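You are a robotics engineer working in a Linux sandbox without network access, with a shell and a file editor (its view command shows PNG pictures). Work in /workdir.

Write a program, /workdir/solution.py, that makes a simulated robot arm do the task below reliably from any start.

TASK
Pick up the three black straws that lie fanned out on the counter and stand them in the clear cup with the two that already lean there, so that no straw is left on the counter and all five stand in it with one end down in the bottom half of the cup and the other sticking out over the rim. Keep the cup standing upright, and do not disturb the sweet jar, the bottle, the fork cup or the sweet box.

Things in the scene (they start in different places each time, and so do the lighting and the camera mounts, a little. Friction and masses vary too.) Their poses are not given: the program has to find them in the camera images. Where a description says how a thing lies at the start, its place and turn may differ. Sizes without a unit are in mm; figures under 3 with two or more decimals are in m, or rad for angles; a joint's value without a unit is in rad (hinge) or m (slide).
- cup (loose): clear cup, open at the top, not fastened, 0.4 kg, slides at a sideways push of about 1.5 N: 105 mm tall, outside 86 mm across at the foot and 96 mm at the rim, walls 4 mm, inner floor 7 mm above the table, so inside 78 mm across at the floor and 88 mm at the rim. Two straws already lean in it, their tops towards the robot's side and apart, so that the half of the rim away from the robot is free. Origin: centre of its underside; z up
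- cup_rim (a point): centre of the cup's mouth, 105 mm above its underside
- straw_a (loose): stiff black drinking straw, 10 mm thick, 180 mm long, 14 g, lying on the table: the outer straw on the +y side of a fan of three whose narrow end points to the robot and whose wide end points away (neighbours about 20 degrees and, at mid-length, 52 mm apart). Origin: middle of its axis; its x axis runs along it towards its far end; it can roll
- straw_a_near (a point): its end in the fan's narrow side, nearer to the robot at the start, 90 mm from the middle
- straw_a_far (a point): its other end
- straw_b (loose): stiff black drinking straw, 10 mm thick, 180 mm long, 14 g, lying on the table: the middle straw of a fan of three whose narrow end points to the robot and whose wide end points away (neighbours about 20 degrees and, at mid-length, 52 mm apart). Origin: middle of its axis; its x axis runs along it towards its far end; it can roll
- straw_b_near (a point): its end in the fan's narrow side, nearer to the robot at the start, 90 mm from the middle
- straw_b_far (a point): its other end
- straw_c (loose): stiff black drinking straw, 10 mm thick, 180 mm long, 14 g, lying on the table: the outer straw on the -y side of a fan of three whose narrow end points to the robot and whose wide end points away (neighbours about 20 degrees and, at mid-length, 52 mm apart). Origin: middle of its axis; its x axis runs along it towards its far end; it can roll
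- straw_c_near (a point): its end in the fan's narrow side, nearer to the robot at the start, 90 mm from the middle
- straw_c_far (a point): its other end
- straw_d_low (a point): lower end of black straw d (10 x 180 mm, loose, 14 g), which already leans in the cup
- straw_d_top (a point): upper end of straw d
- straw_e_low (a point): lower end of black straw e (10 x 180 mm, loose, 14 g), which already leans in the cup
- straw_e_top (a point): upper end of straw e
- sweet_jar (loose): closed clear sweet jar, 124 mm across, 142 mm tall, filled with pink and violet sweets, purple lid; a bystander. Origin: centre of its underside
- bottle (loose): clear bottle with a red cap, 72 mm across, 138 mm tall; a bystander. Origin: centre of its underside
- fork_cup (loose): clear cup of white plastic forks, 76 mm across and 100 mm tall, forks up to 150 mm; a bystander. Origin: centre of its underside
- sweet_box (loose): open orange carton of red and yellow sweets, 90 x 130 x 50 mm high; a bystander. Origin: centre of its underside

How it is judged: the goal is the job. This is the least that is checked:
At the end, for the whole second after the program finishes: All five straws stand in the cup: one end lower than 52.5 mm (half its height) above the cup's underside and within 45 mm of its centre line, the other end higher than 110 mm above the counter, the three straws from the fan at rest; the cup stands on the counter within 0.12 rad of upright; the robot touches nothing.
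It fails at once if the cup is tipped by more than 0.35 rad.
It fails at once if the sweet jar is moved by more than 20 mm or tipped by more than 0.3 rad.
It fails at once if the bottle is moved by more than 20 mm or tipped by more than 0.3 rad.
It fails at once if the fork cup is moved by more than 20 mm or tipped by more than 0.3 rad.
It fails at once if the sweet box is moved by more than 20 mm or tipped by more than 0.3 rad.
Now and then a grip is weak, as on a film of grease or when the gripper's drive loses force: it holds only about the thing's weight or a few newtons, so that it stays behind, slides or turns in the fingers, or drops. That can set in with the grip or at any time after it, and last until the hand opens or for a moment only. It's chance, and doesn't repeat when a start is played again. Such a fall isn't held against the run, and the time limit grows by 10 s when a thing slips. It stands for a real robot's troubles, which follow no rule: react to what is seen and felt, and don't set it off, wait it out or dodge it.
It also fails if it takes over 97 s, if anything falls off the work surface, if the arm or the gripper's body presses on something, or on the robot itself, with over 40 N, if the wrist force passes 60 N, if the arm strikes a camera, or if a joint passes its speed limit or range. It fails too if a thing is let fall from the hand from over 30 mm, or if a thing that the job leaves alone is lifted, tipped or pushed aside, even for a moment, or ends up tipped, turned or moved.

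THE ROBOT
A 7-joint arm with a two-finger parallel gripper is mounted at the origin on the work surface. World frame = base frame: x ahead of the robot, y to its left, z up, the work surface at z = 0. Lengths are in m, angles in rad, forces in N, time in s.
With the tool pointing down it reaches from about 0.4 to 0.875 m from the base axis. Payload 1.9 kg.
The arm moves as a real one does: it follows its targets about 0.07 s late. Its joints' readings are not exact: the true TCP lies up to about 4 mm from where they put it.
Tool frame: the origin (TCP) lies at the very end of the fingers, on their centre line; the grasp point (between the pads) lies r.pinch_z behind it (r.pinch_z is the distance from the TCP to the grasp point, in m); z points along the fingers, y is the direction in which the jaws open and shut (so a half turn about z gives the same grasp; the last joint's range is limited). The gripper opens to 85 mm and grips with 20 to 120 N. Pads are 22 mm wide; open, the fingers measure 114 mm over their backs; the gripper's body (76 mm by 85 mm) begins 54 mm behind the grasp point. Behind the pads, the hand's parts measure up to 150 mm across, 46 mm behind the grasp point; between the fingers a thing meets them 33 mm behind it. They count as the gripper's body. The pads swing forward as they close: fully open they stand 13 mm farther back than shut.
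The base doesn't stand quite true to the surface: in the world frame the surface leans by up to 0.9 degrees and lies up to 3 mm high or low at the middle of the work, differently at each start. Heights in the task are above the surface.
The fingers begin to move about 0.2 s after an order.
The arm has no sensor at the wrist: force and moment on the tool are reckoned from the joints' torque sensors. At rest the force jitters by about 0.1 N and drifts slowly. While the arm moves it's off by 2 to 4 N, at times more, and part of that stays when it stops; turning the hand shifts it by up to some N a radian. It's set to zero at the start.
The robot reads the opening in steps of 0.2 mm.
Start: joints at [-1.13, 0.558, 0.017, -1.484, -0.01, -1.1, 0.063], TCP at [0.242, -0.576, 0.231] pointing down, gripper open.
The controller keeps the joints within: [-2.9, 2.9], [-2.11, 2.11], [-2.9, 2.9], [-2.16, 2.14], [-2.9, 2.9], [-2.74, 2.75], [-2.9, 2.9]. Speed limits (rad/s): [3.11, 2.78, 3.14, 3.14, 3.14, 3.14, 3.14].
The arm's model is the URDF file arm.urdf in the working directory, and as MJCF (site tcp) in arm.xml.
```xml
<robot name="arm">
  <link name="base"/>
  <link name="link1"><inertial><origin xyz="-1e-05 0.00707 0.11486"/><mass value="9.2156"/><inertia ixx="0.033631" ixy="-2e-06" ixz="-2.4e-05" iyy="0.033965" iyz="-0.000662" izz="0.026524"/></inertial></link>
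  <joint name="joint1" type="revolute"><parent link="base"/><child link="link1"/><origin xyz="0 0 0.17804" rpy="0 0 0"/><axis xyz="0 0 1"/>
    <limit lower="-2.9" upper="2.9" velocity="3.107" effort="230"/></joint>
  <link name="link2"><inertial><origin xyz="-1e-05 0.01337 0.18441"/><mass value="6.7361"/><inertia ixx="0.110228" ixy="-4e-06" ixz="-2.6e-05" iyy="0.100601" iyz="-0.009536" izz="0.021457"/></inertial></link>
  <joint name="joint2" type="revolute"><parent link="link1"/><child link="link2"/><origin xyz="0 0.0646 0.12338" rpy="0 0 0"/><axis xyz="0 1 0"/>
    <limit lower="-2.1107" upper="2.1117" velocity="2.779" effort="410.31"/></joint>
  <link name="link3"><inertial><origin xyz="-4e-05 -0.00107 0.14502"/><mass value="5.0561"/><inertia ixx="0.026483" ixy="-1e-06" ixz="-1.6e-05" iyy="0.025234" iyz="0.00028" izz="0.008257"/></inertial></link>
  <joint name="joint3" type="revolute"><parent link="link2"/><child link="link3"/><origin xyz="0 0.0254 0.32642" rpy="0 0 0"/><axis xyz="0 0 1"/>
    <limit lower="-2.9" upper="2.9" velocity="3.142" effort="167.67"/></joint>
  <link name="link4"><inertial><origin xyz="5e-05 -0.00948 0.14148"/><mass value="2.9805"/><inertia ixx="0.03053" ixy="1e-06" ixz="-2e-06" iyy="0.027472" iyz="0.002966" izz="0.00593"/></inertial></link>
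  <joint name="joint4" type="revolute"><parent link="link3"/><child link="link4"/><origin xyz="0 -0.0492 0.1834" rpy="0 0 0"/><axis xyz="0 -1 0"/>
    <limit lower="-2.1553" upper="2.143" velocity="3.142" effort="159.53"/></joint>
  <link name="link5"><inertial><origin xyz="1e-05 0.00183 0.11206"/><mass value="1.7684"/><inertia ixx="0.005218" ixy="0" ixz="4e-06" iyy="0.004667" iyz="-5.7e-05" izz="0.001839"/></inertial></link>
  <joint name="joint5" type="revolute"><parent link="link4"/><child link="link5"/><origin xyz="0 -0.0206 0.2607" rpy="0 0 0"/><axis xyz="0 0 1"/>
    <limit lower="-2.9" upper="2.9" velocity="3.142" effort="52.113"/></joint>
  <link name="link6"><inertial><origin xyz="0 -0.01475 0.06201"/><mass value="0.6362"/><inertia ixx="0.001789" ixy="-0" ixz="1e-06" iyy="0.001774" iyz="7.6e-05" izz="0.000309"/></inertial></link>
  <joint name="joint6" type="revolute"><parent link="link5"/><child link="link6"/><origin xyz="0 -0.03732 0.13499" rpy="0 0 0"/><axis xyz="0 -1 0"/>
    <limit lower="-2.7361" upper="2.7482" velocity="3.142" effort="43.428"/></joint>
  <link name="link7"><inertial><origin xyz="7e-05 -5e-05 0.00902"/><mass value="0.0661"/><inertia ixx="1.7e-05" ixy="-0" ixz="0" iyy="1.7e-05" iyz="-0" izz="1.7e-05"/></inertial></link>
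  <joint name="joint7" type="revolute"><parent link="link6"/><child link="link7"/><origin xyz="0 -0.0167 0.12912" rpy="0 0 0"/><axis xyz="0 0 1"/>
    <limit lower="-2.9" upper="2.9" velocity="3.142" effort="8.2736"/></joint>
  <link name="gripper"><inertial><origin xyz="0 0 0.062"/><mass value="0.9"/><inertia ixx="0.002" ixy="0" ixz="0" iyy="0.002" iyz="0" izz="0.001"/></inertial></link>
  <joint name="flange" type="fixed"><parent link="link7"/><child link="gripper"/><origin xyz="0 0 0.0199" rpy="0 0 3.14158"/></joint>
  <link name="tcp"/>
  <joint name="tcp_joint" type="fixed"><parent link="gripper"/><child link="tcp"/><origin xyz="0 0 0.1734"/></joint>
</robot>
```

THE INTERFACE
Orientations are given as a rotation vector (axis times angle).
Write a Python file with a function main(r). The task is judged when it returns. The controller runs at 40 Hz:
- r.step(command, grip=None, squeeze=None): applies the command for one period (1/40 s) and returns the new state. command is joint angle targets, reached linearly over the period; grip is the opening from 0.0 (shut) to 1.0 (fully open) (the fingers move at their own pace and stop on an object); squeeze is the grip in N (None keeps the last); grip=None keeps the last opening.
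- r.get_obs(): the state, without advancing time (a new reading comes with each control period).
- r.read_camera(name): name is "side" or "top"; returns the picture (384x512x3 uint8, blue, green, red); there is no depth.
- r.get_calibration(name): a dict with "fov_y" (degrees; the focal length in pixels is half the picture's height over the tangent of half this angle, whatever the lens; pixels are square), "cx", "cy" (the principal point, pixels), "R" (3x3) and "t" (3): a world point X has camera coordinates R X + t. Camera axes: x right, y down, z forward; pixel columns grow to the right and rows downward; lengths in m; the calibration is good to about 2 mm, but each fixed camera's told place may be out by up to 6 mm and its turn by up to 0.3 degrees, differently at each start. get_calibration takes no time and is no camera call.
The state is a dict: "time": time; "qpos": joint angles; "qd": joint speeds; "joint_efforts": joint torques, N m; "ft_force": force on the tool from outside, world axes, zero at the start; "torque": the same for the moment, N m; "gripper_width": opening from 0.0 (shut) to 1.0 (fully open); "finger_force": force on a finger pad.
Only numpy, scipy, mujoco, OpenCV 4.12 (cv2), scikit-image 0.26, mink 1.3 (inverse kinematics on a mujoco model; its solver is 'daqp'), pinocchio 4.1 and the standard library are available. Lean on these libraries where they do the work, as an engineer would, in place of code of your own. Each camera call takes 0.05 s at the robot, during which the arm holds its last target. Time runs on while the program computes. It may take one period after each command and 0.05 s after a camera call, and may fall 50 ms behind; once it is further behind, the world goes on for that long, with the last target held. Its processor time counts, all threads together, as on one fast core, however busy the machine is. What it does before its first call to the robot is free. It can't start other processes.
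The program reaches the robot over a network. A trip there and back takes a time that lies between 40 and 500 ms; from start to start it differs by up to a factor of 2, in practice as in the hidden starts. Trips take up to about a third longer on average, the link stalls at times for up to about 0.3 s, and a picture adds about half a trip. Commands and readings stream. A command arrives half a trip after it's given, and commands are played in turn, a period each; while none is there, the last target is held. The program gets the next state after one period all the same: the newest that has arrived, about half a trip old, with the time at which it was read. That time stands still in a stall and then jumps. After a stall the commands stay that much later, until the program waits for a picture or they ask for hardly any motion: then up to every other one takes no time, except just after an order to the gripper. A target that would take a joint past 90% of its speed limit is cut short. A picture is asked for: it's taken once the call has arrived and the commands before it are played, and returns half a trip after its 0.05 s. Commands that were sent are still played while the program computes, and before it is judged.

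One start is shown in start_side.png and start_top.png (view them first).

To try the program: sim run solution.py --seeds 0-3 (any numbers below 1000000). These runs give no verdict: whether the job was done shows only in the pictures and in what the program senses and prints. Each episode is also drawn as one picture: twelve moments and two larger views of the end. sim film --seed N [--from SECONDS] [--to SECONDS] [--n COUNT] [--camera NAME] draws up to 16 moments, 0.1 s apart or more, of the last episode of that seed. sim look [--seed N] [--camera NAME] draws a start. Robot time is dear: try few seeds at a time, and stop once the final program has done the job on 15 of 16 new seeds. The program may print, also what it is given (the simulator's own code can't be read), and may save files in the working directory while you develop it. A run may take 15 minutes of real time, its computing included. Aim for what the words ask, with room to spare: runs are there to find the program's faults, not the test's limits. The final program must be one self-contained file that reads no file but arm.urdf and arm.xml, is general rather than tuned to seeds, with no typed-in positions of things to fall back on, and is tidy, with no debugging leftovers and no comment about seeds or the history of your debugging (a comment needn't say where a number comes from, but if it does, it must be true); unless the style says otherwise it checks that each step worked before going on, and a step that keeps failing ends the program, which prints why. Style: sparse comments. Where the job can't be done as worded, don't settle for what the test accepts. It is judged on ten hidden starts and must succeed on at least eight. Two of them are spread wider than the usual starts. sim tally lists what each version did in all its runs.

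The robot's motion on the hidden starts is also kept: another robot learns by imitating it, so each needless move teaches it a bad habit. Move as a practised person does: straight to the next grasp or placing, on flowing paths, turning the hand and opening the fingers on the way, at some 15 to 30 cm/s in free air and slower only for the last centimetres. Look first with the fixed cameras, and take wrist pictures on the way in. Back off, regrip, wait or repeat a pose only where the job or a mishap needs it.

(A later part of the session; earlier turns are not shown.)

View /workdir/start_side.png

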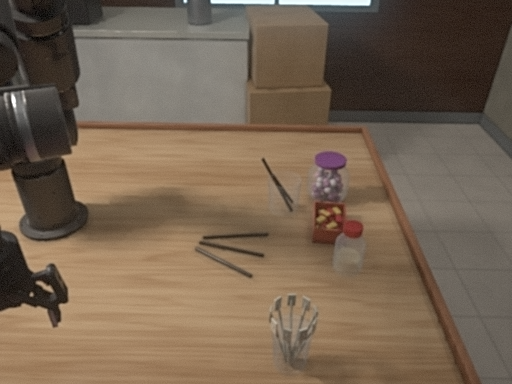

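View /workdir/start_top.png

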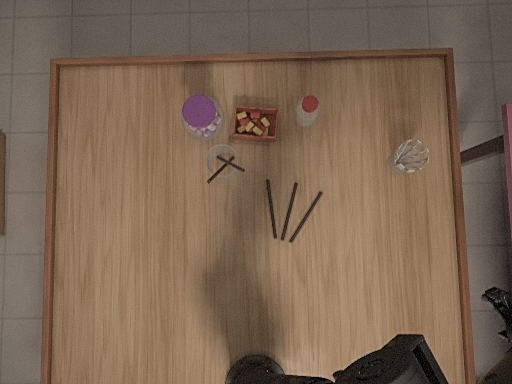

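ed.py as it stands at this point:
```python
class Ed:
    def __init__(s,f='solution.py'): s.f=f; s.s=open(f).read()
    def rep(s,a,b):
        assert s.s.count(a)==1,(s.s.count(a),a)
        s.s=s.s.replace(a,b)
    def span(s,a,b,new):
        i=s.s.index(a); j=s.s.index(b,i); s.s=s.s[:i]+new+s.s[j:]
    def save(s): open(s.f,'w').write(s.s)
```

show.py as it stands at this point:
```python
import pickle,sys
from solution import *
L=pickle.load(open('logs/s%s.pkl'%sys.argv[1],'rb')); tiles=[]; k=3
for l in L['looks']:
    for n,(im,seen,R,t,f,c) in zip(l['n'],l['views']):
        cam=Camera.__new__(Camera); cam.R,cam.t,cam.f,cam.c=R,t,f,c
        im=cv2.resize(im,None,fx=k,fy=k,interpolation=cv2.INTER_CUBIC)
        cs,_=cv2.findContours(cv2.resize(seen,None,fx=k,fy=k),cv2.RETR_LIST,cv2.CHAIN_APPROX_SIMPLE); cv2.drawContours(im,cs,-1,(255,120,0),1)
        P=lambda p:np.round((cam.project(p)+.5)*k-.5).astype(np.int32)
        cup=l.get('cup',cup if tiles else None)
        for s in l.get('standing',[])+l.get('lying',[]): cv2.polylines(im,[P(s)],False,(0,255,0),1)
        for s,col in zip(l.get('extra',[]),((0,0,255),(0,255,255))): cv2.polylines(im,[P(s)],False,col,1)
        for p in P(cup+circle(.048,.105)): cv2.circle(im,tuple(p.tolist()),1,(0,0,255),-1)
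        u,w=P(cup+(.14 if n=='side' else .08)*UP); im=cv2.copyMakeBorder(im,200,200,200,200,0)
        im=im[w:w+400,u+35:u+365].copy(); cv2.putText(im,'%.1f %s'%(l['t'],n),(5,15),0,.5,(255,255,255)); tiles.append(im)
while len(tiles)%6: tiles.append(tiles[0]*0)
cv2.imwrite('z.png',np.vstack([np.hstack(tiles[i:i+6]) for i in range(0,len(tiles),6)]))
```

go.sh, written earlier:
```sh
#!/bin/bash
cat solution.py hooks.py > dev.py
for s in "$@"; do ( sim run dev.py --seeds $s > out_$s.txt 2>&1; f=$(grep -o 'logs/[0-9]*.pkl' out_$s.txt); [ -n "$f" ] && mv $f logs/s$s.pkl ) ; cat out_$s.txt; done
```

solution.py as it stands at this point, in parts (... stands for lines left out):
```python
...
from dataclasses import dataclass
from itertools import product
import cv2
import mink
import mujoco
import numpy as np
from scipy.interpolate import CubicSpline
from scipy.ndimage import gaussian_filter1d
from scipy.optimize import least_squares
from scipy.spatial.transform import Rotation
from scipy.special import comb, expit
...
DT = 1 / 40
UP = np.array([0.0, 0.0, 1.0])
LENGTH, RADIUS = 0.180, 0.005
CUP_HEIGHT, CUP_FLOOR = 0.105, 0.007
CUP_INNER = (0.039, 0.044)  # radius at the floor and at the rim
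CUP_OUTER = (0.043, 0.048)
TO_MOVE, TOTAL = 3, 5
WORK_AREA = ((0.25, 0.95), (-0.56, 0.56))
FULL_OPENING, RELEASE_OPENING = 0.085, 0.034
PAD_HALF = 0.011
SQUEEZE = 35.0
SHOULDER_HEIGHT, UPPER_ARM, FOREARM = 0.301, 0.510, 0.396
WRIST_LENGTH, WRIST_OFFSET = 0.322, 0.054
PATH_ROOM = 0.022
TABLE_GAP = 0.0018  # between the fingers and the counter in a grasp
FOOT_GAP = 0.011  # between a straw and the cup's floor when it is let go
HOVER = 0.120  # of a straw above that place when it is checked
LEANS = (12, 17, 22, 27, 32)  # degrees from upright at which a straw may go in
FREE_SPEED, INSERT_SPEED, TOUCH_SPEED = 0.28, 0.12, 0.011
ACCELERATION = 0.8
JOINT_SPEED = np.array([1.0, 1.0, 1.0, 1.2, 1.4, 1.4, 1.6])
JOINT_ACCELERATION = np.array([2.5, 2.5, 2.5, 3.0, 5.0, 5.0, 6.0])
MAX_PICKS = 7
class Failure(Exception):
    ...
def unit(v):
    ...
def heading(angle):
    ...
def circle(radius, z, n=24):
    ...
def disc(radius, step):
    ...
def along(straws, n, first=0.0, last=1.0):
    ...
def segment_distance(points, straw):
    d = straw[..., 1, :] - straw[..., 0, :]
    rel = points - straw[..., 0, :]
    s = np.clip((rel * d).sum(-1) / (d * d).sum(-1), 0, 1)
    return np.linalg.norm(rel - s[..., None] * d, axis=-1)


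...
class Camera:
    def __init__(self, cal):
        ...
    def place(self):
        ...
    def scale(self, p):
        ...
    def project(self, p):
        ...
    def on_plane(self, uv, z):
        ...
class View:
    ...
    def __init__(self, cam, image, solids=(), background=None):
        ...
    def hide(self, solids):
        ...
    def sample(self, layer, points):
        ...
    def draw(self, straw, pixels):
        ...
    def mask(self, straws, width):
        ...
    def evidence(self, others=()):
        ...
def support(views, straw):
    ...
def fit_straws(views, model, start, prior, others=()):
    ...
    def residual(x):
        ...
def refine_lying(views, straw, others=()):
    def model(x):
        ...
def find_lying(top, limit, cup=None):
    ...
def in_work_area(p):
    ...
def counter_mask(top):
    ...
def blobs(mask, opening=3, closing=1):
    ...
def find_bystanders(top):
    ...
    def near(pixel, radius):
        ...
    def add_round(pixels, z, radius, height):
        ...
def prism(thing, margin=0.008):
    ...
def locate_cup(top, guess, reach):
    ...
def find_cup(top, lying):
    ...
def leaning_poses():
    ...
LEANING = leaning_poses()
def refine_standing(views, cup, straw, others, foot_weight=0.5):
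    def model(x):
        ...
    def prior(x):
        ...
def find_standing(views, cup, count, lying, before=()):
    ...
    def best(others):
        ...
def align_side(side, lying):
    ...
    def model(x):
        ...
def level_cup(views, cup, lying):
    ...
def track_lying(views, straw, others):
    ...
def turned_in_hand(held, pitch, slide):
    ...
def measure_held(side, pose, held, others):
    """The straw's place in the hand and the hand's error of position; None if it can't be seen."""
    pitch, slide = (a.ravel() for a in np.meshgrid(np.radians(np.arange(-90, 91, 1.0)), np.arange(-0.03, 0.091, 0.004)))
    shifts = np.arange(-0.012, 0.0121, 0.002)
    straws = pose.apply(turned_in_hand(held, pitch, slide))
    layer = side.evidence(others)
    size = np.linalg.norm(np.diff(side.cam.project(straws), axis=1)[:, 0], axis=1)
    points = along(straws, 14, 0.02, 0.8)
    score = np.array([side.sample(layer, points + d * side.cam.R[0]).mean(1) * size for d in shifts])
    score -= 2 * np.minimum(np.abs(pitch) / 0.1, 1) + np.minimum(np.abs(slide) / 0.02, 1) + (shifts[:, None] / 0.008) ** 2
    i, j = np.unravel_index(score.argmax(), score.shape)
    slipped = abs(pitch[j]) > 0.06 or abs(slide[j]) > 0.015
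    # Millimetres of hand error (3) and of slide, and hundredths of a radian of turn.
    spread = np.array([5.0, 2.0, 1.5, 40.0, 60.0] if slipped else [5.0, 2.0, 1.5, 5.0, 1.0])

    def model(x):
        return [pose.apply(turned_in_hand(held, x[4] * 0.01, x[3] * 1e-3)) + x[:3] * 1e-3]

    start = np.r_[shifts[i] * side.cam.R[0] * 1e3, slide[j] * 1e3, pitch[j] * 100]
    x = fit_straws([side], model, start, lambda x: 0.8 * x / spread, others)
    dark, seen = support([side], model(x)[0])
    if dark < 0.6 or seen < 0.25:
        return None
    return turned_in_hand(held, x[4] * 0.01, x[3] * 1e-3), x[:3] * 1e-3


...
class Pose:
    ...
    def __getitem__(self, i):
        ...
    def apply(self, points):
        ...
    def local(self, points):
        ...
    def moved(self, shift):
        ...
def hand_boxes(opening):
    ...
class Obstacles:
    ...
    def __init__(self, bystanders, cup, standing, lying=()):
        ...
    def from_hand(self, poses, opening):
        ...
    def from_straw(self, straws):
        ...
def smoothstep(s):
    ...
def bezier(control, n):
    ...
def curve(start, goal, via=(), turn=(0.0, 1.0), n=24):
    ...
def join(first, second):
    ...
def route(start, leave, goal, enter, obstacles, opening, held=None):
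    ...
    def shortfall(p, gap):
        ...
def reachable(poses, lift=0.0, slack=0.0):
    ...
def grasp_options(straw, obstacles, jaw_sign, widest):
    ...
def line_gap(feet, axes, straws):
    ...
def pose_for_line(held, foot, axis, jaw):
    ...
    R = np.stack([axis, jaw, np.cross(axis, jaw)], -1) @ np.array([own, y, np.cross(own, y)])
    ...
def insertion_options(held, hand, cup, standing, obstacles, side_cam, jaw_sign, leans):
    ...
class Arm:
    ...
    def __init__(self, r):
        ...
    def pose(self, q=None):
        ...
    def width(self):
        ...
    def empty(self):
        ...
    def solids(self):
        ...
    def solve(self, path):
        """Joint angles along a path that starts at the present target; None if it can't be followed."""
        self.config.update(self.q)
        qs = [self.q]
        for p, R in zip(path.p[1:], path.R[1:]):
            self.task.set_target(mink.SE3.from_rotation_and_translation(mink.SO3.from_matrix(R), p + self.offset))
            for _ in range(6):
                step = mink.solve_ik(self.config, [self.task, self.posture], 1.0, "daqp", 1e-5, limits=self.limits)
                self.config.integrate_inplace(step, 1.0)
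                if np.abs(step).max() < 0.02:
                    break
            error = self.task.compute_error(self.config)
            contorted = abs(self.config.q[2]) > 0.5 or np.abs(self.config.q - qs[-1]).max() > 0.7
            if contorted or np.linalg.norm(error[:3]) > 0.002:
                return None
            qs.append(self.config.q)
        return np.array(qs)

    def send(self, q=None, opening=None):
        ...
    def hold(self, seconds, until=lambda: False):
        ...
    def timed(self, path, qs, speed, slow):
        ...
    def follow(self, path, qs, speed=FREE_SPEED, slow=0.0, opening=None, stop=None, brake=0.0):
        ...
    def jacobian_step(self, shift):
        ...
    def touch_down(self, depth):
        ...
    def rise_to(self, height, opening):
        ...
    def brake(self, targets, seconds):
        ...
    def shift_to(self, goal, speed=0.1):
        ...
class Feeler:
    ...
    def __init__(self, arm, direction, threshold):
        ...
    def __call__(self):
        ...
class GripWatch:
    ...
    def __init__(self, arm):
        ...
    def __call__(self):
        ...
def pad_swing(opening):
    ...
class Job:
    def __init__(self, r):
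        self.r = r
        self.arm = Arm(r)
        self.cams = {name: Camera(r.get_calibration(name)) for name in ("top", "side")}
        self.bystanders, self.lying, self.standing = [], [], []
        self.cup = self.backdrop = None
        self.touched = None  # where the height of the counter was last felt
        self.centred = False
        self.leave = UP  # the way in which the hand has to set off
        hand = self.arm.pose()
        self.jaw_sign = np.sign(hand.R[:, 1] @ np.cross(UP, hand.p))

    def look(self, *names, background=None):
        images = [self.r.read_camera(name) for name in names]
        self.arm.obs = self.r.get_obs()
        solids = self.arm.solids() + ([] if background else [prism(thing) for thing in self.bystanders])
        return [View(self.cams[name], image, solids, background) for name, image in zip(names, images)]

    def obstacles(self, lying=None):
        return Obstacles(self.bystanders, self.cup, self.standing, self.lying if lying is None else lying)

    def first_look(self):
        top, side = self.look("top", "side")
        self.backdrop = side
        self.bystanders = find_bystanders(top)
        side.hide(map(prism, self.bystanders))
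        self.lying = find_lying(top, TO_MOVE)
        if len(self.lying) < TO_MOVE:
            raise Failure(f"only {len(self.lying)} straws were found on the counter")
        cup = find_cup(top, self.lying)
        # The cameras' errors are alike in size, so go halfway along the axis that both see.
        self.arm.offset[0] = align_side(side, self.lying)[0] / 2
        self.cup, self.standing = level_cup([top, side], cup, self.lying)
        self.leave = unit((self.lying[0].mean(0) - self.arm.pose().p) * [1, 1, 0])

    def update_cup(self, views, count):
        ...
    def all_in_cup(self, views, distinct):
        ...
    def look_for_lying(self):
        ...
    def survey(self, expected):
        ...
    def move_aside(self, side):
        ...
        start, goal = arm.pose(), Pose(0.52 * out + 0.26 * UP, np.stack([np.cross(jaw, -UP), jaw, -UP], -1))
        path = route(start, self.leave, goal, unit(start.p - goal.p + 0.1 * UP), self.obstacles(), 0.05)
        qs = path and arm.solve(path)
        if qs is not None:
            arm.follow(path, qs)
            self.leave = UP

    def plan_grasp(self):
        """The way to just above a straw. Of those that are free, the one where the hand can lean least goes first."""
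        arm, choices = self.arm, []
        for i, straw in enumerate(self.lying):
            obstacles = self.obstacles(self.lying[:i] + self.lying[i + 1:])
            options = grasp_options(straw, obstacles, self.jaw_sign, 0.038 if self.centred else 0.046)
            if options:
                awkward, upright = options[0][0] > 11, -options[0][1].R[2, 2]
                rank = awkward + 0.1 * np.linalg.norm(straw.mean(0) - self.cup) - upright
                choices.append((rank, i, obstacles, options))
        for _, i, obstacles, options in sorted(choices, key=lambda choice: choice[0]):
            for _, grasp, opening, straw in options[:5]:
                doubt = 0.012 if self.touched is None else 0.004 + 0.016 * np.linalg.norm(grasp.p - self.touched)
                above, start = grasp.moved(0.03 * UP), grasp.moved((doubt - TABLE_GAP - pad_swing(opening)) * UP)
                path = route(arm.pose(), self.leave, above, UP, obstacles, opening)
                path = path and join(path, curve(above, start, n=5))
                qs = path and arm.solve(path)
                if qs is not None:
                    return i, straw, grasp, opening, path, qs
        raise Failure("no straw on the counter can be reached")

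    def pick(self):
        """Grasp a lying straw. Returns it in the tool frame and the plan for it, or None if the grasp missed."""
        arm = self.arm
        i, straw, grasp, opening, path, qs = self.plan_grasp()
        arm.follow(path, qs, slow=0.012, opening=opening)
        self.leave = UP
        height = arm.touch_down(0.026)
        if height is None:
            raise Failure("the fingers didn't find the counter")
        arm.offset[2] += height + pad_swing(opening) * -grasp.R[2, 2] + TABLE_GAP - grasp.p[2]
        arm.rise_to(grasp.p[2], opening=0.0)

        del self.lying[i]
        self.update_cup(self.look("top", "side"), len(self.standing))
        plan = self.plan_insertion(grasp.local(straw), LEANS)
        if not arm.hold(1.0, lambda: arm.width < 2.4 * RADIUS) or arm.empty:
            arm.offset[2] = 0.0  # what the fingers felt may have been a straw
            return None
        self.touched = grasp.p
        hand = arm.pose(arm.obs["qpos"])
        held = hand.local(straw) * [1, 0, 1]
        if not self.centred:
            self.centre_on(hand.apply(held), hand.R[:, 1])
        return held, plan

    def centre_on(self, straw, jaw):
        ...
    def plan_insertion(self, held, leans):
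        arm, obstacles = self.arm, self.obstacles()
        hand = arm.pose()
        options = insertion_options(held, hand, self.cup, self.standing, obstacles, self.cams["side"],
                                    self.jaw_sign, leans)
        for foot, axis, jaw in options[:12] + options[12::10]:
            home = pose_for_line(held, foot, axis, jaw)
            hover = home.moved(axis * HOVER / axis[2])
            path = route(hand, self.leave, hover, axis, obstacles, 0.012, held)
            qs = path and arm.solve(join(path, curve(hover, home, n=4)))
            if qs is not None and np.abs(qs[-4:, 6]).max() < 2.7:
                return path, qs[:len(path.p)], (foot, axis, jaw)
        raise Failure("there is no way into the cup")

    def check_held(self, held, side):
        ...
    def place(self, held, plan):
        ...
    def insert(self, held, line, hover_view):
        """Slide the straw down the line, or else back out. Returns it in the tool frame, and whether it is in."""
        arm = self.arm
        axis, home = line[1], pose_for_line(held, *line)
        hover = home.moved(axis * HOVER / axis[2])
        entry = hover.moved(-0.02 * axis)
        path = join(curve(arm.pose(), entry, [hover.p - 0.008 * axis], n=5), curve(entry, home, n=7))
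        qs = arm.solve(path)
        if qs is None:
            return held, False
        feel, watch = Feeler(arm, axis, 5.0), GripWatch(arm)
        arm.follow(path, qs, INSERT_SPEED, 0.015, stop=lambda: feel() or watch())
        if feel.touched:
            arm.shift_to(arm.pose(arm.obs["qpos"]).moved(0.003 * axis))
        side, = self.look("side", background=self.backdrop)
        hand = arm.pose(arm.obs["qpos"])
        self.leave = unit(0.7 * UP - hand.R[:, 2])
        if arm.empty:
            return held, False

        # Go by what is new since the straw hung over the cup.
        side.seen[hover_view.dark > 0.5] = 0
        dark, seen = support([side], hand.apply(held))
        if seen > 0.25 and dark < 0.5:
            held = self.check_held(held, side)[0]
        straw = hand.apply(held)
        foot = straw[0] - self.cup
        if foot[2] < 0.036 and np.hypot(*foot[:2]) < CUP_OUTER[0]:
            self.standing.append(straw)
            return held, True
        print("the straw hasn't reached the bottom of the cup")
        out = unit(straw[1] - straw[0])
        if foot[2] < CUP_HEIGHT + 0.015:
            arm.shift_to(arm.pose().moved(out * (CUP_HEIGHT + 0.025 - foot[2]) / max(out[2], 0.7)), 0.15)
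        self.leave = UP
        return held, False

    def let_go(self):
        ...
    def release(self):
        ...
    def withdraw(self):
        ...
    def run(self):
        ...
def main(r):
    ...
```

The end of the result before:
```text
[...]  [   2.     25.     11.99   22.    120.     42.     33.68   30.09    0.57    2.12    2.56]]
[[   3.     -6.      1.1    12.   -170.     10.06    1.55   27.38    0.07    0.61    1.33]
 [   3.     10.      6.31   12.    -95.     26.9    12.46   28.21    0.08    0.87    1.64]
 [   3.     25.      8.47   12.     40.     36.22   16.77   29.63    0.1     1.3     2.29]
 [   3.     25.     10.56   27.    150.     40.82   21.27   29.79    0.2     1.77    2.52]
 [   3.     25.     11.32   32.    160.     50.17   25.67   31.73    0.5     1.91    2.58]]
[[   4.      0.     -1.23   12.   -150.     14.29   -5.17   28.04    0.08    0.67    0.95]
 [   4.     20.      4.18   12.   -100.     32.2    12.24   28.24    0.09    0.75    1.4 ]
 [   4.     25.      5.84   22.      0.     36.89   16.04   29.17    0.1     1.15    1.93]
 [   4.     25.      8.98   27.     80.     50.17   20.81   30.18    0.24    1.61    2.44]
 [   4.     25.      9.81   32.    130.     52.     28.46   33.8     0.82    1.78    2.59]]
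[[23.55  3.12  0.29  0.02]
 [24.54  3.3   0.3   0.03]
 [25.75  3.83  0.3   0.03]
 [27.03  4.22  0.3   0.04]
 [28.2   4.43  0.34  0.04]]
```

```bash
cd /workdir; export OMP_NUM_THREADS=1 OPENBLAS_NUM_THREADS=1; python3 - <<'E'
from ed import Ed
e=Ed()
e.rep("(d * d).sum(-1), 0, 1)","((d * d).sum(-1) + 1e-12), 0, 1)")
e.rep("foot[2] < 0.036","foot[2] < 0.031")
e.rep("        out = unit(straw[1] - straw[0])\n","        out = unit(straw[1] - straw[0])\n        if feel.touched:\n            self.snags.append(straw[0] - np.outer([0, 0.01], out))\n")
e.rep("self.bystanders, self.lying, self.standing = [], [], []","self.bystanders, self.lying, self.standing, self.snags = [], [], [], []")
e.rep("            self.standing.append(straw)\n","            self.standing.append(straw)\n            self.snags = []\n")
e.rep('''self.cup, self.standing, obstacles, self.cams["side"],\n                                    self.jaw_sign, leans)''','''self.cup, self.standing + self.snags, obstacles,\n                                    self.cams["side"], self.jaw_sign, leans)''')
e.span("    def obstacles(self","    def first_look",'''    def obstacles(self):
        return Obstacles(self.bystanders, self.cup, self.standing, self.lying)

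''')
e.span("    def plan_grasp","        for _, i, obstacles, options in sorted",'''    def plan_grasp(self, standing):
        """The way to just above a straw, or None. Straws by the cup or with little room go first."""
        arm, choices = self.arm, []
        for i, straw in enumerate(self.lying):
            obstacles = Obstacles(self.bystanders, self.cup, standing, self.lying[:i] + self.lying[i + 1:])
            options = grasp_options(straw, obstacles, self.jaw_sign, 0.038 if self.centred else 0.046)
            if options:
                cost, grasp = options[0][:2]
                to_cup = np.linalg.norm(grasp.p - self.cup)
                rank = (cost > 11) - 0.1 * (to_cup < 0.16) + 0.1 * to_cup + grasp.R[2, 2]
                choices.append((rank, i, obstacles, options))
''')
e.rep('''        raise Failure("no straw on the counter can be reached")''','''        return None''')
e.rep("        i, straw, grasp, opening, path, qs = self.plan_grasp()\n",'''        # As a last resort the hand may brush the straws that stick out of the cup.
        way = self.plan_grasp(self.standing) or self.plan_grasp([])
        if not way:
            raise Failure("no straw on the counter can be reached")
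        i, straw, grasp, opening, path, qs = way
''')
e.rep("in options[:5]:","in options[:4] + options[4::12]:")
e.save()
E
WIDE=1 python3 fake.py t133 t110 2>&1 | head -12; ./go.sh 5 8 9 11 106 136 | cut -c1-200
```

```text
looks/t133.png no straw on the counter can be reached 4 [ 0.6  -0.07  0.  ] [0.5  0.07 0.  ]
[[ 2.   15.   11.22 17.   30.   32.   13.69 29.45  0.07  0.77  2.09]
 [ 3.   20.    6.97 22.    0.   40.59 14.38 29.01  0.08  0.62  1.55]]
n tilt gap lean az elev room zmax cpu q6 q7
[[  2.    -6.     9.81  17.   -30.    11.37  11.99  28.92   0.07   0.77   2.09]
 [  2.    -3.9    9.95  17.5  -24.    13.43  12.16  28.97   0.07   0.85   2.12]
 [  2.     4.5   10.52  19.5   -0.    21.68  12.84  29.19   0.07   1.14   2.22]
 [  2.    12.9   11.08  21.5   24.    29.94  13.52  29.4    0.07   1.43   2.32]
 [  2.    15.    11.22  22.    30.    32.    13.69  29.45   0.07   1.5    2.35]]
[[  3.    -6.     4.34  22.   -10.     8.77  14.38  28.34   0.08   0.62   1.55]
 [  3.    -3.4    4.6   22.5   -9.    11.95  14.49  28.4    0.08   0.71   1.61]
 [  3.     7.     5.66  24.5   -5.    24.68  14.96  28.67   0.08   1.08   1.86]
seed 5: ran (42.72 s, 2.2 s of it while the program computed)
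  peaks (forces smoothed over 0.04 s; joint_speed as a share of its limit): {'wrist_N': 16.32, 'joint_speed': 0.5}
  printed:
    0.3 cup [595.  114.1   2.6] fan [ 558.3 -141.3    5. ] off [-1.6  0.   0. ]
    5.7 cup [595.  114.1   2.6] sup 0.99/1.7 0.99/1.1
    5.7 plan tilt 5 gap 12.4 lean 17 az 0 elev 14 room 14 [-12.  18.]
    5.9 centre True [-1.9 -3.1 -0.5]
    5.9 picked True w 8.2 z -0.5
    6.5 held ('err', array([ 1.1, -1. , -0.9]), 'tip', array([ 9.4,  0. , 21.5]))
    the straw has shifted in the fingers
    6.5 plan tilt 14 gap 10.3 lean 22 az 20 elev 34 room 15 [-18.  12.]
    9.3 held ('err', array([-1. ,  0.2,  0. ]), 'tip', array([12.3,  0. , 22.7]))
    the straw has shifted in the fingers
    9.3 plan tilt 24 gap 13.2 lean 12 az 20 elev 33 room 13 [-9. 18.]
    10.5 held ('err', array([-1.2,  0.2, -0. ]), 'tip', array([-0.1,  0. ,  0.1]))
    12.2 inserted True sup 0.91/0.33
    16.6 cup [595.  114.1   2.6] sup 0.83/1.9 0.90/1.7 0.81/2.0
    16.6 plan tilt 15 gap 9.8 lean 12 az 0 elev 21 room 17 [-3. 24.]
    16.9 picked True w 8.2 z -2.1
    the straw isn't in the fingers
    21.0 cup [595.  114.1   2.6] sup 0.99/2.0 0.99/2.0 0.98/2.0
    21.0 SURVEY 2 [[[642.0, -181.0, 5.0], [478.0, -108.0, 5.0]], [[598.0, -250.0, 5.0], [473.0, -121.0, 5.0]]]
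    25.5 cup [595.  114.1   2.6] sup 0.83/1.9 0.89/1.7 0.80/1.9
    25.5 plan tilt 15 gap 9.4 lean 12 az 0 elev 21 room 17 [-3. 24.]
    25.7 picked True w 8.2 z -2.1
    28.4 held ('err', array([-1.3,  0.7,  0.4]), 'tip', array([ 4.2,  0. , -1.3]))
    30.2 inserted True sup 0.96/0.49
    34.6 cup [595.  114.1   2.6] sup 0.99/1.2 0.97/1.2 0.96/1.0 0.95/1.0
    34.6 plan tilt 25 gap 6.3 lean 12 az 10 elev 31 room 24 [-6. 27.]
    34.8 picked True w 8.0 z -3.6
    37.6 held ('err', array([-1.1,  0.4,  0.2]), 'tip', array([ 1.6,  0. , -1. ]))
    39.3 inserted True sup 0.95/0.57
    41.1 cup [595.  114.1   2.6] sup 1.00/2.0 0.93/2.0 0.98/2.0 1.00/2.0 0.89/2.0
    41.1 SURVEY 0 []
    all five straws stand in the cup
    logs/333256.pkl
seed 5 drawn, picture: /workdir/pics/film_15_5.png
1 run
seed 8: ran (31.08 s, 1.55 s of it while the program computed)
  peaks (forces smoothed over 0.04 s; joint_speed as a share of its limit): {'wrist_N': 18.3, 'joint_speed': 0.5}
  printed:
    0.2 cup [ 519.1 -117.8    0.1] fan [543.9  90.1   5. ] off [-0.3  0.   0. ]
    6.0 cup [ 519.1 -117.8    0.1] sup 0.98/2.0 0.93/1.9
    6.0 plan tilt 25 gap 12.0 lean 22 az 10 elev 46 room 22 [-18.  12.]
    6.3 centre True [-0.3  0.  -0.5]
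    6.3 picked True w 7.9 z -0.5
    8.6 held ('err', array([ 0.1,  0.4, -0. ]), 'tip', array([0.2, 0. , 0.1]))
    10.2 inserted True sup 0.89/0.40
    14.3 cup [ 519.1 -117.8    0.1] sup 0.98/2.0 0.99/2.0 0.97/2.0
    14.3 plan tilt 5 gap 4.7 lean 27 az 90 elev 31 room 12 [-21. -18.]
    14.6 picked True w 8.2 z 0.2
    17.0 held ('err', array([-0.3,  1.1,  0.6]), 'tip', array([ 8.9,  0. , -0.5]))
    18.9 inserted True sup 0.98/0.23
    23.1 cup [ 519.1 -117.8    0.1] sup 0.96/2.0 0.98/1.9 0.95/2.0 0.91/2.0
    23.1 plan tilt 15 gap 4.7 lean 17 az 20 elev 31 room 13 [-9. 21.]
    23.3 picked True w 8.2 z -0.3
    26.0 held ('err', array([-0.8,  0.8,  0.4]), 'tip', array([ 4.3,  0. , -0.8]))
    27.8 inserted True sup 0.94/0.24
    29.5 cup [ 519.1 -117.8    0.1] sup 0.92/2.0 0.91/2.0 0.84/2.0 0.93/2.0 0.85/2.0
    29.5 SURVEY 0 []
    all five straws stand in the cup
    logs/699174.pkl
seed 8 drawn, picture: /workdir/pics/film_16_8.png
1 run
seed 9: ran (33.18 s, 1.21 s of it while the program computed)
  peaks (forces smoothed over 0.04 s; joint_speed as a share of its limit): {'wrist_N': 14.11, 'joint_speed': 0.5}
  printed:
    0.2 cup [478.5 252.8  -3.3] fan [ 583.6 -162.1    5. ] off [-5.5  0.   0. ]
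    5.1 cup [478.5 252.8  -3.3] sup 0.97/2.0 0.74/2.0
    5.1 plan tilt 15 gap 10.6 lean 22 az 0 elev 32 room 31 [-18.  15.]
    5.4 centre True [-5.3 -2.1 -0.4]
    5.4 picked True w 8.0 z -0.4
    7.5 held ('err', array([ 1.3,  0.2, -0.1]), 'tip', array([ 3.4,  0. , 13.9]))
    7.5 plan tilt 20 gap 10.6 lean 22 az 10 elev 37 room 33 [-18.  15.]
    8.9 held ('err', array([-2. ,  0.4,  0.3]), 'tip', array([ 1.9,  0. , -0.9]))
    10.6 inserted True sup 0.92/0.61
    15.2 cup [478.5 252.8  -3.3] sup 0.97/2.0 0.97/1.8 0.90/2.0
    15.2 plan tilt 15 gap 9.6 lean 12 az 0 elev 24 room 22 [-3. 24.]
    15.4 picked True w 8.2 z -0.0
    18.6 held ('err', array([-0.9,  0.4,  0.3]), 'tip', array([ 3.1,  0. , -1.4]))
    20.3 inserted True sup 0.88/0.46
    25.2 cup [478.5 252.8  -3.3] sup 0.92/1.2 0.70/1.5 0.52/2.0 0.70/1.5
    25.2 plan tilt 25 gap 10.6 lean 12 az 120 elev 36 room 12 [ -9. -21.]
    25.5 picked True w 8.0 z -1.2
    28.2 held ('err', array([2.9, 0.3, 0.1]), 'tip', array([ 0.7,  0. , -0.5]))
    29.9 inserted True sup 0.82/0.45
    31.6 cup [478.5 252.8  -3.3] sup 0.94/1.2 0.95/1.0 0.94/1.0 0.93/1.0 0.94/1.0
    31.6 SURVEY 0 []
    all five straws stand in the cup
    logs/205985.pkl
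seed 9 drawn, picture: /workdir/pics/film_17_9.png
1 run
seed 11: ran (35.45 s, 0.98 s of it while the program computed)
  peaks (forces smoothed over 0.04 s; joint_speed as a share of its limit): {'wrist_N': 19.32, 'joint_speed': 0.5}
  printed:
    0.3 cup [ 543.2 -279.6   -1.5] fan [559.3 144.2   5. ] off [3.5 0.  0. ]
    6.2 cup [ 543.2 -279.6   -1.5] sup 0.99/2.0 1.00/1.7
    6.2 plan tilt -0 gap 8.5 lean 22 az -80 elev 17 room 12 [18. 18.]
    6.4 centre True [ 3.5  0.  -1.9]
    6.4 picked True w 8.2 z -1.9
    9.4 held ('err', array([-2.2,  0.7,  0.1]), 'tip', array([-0.4,  0. ,  0.1]))
    11.2 inserted True sup 0.94/0.55
    15.5 cup [ 543.2 -279.6   -1.5] sup 0.98/2.0 1.00/1.7 0.97/1.6
    15.5 plan tilt 10 gap 8.4 lean 12 az -80 elev 19 room 18 [24.  9.]
    15.6 picked True w 8.2 z -2.5
    18.3 held ('err', array([ 1.8, -0.5, -0.7]), 'tip', array([-6.7,  0. ,  1.7]))
    19.9 inserted True sup 1.00/0.65
    24.1 cup [ 543.2 -279.6   -1.5] sup 0.93/2.0 0.99/1.7 0.87/1.7 0.91/1.3
    24.1 plan tilt 25 gap 8.5 lean 17 az 80 elev 38 room 14 [-24.  -3.]
    24.3 picked True w 7.9 z -3.5
    26.9 held ('err', array([-0.3,  0.8, -0.1]), 'tip', array([ 9.2,  0. , 10.4]))
    26.9 plan tilt 30 gap 9.2 lean 12 az 80 elev 39 room 12 [-24.   3.]
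    28.0 held ('err', array([ 0.4,  0.6, -0.2]), 'tip', array([-0.8,  0. ,  0.9]))
    29.6 inserted True sup 0.98/0.45
    31.3 cup [ 543.2 -279.6   -1.5] sup 0.51/1.6 0.92/1.7 0.91/2.0 0.94/0.7 0.88/2.0
    34.0 cup [ 543.2 -279.6   -1.5] sup 0.91/0.8 0.93/1.7 0.92/2.0 1.00/0.7 0.90/2.0
    34.0 SURVEY 0 []
    all five straws stand in the cup
    logs/175034.pkl
seed 11 drawn, picture: /workdir/pics/film_18_11.png
1 run
seed 106: ran (51.96 s, 1.43 s of it while the program computed)
  peaks (forces smoothed over 0.04 s; joint_speed as a share of its limit): {'wrist_N': 24.05, 'joint_speed': 0.5}
  printed:
    0.3 cup [505.  217.7  -1.3] fan [ 528.6 -215.6    5. ] off [0.9 0.  0. ]
    5.3 cup [517.5 241.2  -1.3] sup 0.69/1.5 0.48/2.0
    5.3 plan tilt 25 gap 13.3 lean 27 az 40 elev 50 room 35 [-15. -12.]
    5.5 centre True [ 0.4  1.7 -1.2]
    5.5 picked True w 7.9 z -1.2
    8.2 held ('err', array([-0.9,  0.4,  0.3]), 'tip', array([ 2.9,  0. , -1.4]))
    10.0 inserted True sup 0.75/0.58
    14.4 cup [509.3 218.7  -1.3] sup 0.40/2.0 0.73/2.0 0.49/1.9
    14.4 plan tilt 25 gap 13.0 lean 12 az -170 elev 31 room 13 [21.  0.]
    14.5 picked True w 8.0 z -1.6
    17.5 held ('err', array([ 0.6,  0.1, -0. ]), 'tip', array([-0.3,  0. ,  0.2]))
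    19.1 inserted True sup 0.55/0.40
    23.8 cup [499.3 196.6  -1.3] sup 1.00/1.0 0.96/1.0 0.81/1.2 0.95/1.0
    23.8 plan tilt -6 gap 3.6 lean 27 az 160 elev 21 room -3 [  9. -27.]
    24.0 picked True w 8.0 z -2.2
    24.6 held ('err', array([-2.8, -0.6, -0.5]), 'tip', array([-7.6,  0. , 28.6]))
    the straw has shifted in the fingers
    24.6 plan tilt 5 gap 8.3 lean 12 az 180 elev 17 room 3 [  0. -24.]
    the straw isn't in the fingers
    26.5 cup [499.3 196.6  -1.3] sup 0.96/1.2 0.98/1.2 0.96/1.2 0.98/1.2
    26.5 SURVEY 1 [[[509.0, 243.0, 5.0], [658.0, 344.0, 5.0]]]
    30.9 cup [499.3 196.6  -1.3] sup 0.96/2.0 0.98/2.0 0.94/2.0 0.96/2.0
    30.9 plan tilt 25 gap 8.1 lean 12 az 170 elev 34 room 17 [ -3. -24.]
    31.3 picked True w 8.0 z 3.5
    34.6 held ('err', array([1.2, 0.3, 0.2]), 'tip', array([ 1.9,  0. , -0.4]))
    36.3 inserted True sup 0.80/0.36
    38.3 cup [499.3 196.6  -1.3] sup 0.79/2.0 0.80/2.0 0.84/2.0 0.84/2.0
    38.3 SURVEY 1 [[[588.0, -276.0, 5.0], [422.0, -205.0, 5.0]]]
    43.5 cup [499.3 196.6  -1.3] sup 1.00/1.0 0.95/1.0 0.98/1.0 0.82/1.0
    43.5 plan tilt -0 gap 4.1 lean 27 az -20 elev 14 room 18 [-24.  15.]
    43.7 picked True w 8.2 z -0.9
    46.9 held ('err', array([ 1.1,  0.1, -0.1]), 'tip', array([-0.3,  0. ,  0.3]))
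    48.6 inserted True sup 0.79/0.37
    50.4 cup [499.3 196.6  -1.3] sup 0.98/2.0 0.97/2.0 0.91/2.0 0.89/2.0 0.97/2.0
    50.4 SURVEY 0 []
    all five straws stand in the cup
    logs/127003.pkl
seed 106 drawn, picture: /workdir/pics/film_19_106.png
1 run
seed 136: ran (31.25 s, 0.92 s of it while the program computed)
  peaks (forces smoothed over 0.04 s; joint_speed as a share of its limit): {'wrist_N': 28.28, 'joint_speed': 0.5}
  printed:
    0.3 cup [ 515.7 -113.6   -1.8] fan [572.6  78.4   5. ] off [1.2 0.  0. ]
    5.8 cup [ 515.7 -113.6   -1.8] sup 0.97/2.0 0.97/2.0
    5.8 plan tilt -0 gap 10.7 lean 22 az -20 elev 11 room 25 [-9. 21.]
    6.1 centre False [1.2 0.  0.6]
    6.1 picked True w 8.2 z 0.6
    8.3 held ('err', array([ 4.1,  0.2, -0.1]), 'tip', array([15.5,  0. , -2. ]))
    10.5 inserted True sup 0.88/0.37
    14.7 cup [ 515.7 -113.6   -1.8] sup 0.99/2.0 0.99/2.0 0.98/2.0
    14.7 plan tilt 25 gap 10.8 lean 12 az 0 elev 34 room 19 [ 0. 21.]
    15.0 centre True [-5.9 -5.  -0.6]
    15.0 picked True w 7.9 z -0.6
    17.6 held ('err', array([0.7, 0.9, 0.5]), 'tip', array([ 5.3,  0. , -1.9]))
    19.4 inserted True sup 0.97/0.21
    23.8 cup [ 515.7 -113.6   -1.8] sup 0.99/2.0 0.98/2.0 0.97/2.0 0.99/2.0
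    23.8 plan tilt -6 gap 5.5 lean 17 az 180 elev 10 room 12 [ 9. 27.]
    24.0 picked True w 8.2 z 0.9
    26.1 held ('err', array([0.6, 0.6, 0.1]), 'tip', array([-0.8,  0. ,  0.4]))
    27.9 inserted True sup 0.94/0.47
    29.7 cup [ 515.7 -113.6   -1.8] sup 0.98/2.0 0.99/2.0 0.96/2.0 0.98/2.0 0.99/2.0
    29.7 SURVEY 0 []
    all five straws stand in the cup
    logs/290530.pkl
seed 136 drawn, picture: /workdir/pics/film_20_136.png
1 run
```

```bash
cd /workdir; python3 show.py 106; sim tally | tail -3
```

View /workdir/z.png

```text
version 4, dev.py: 3 runs, on seeds 7,10,112; peak wrist force 33 N, highest fall 4 mm, largest shift of a thing to be left alone 0 mm
version 5, dev.py: 6 runs, on seeds 5,8-9,11,106,136; peak wrist force 28 N, highest fall 34 mm, largest shift of a thing to be left alone 0 mm
The program as it stands hasn't run.
```

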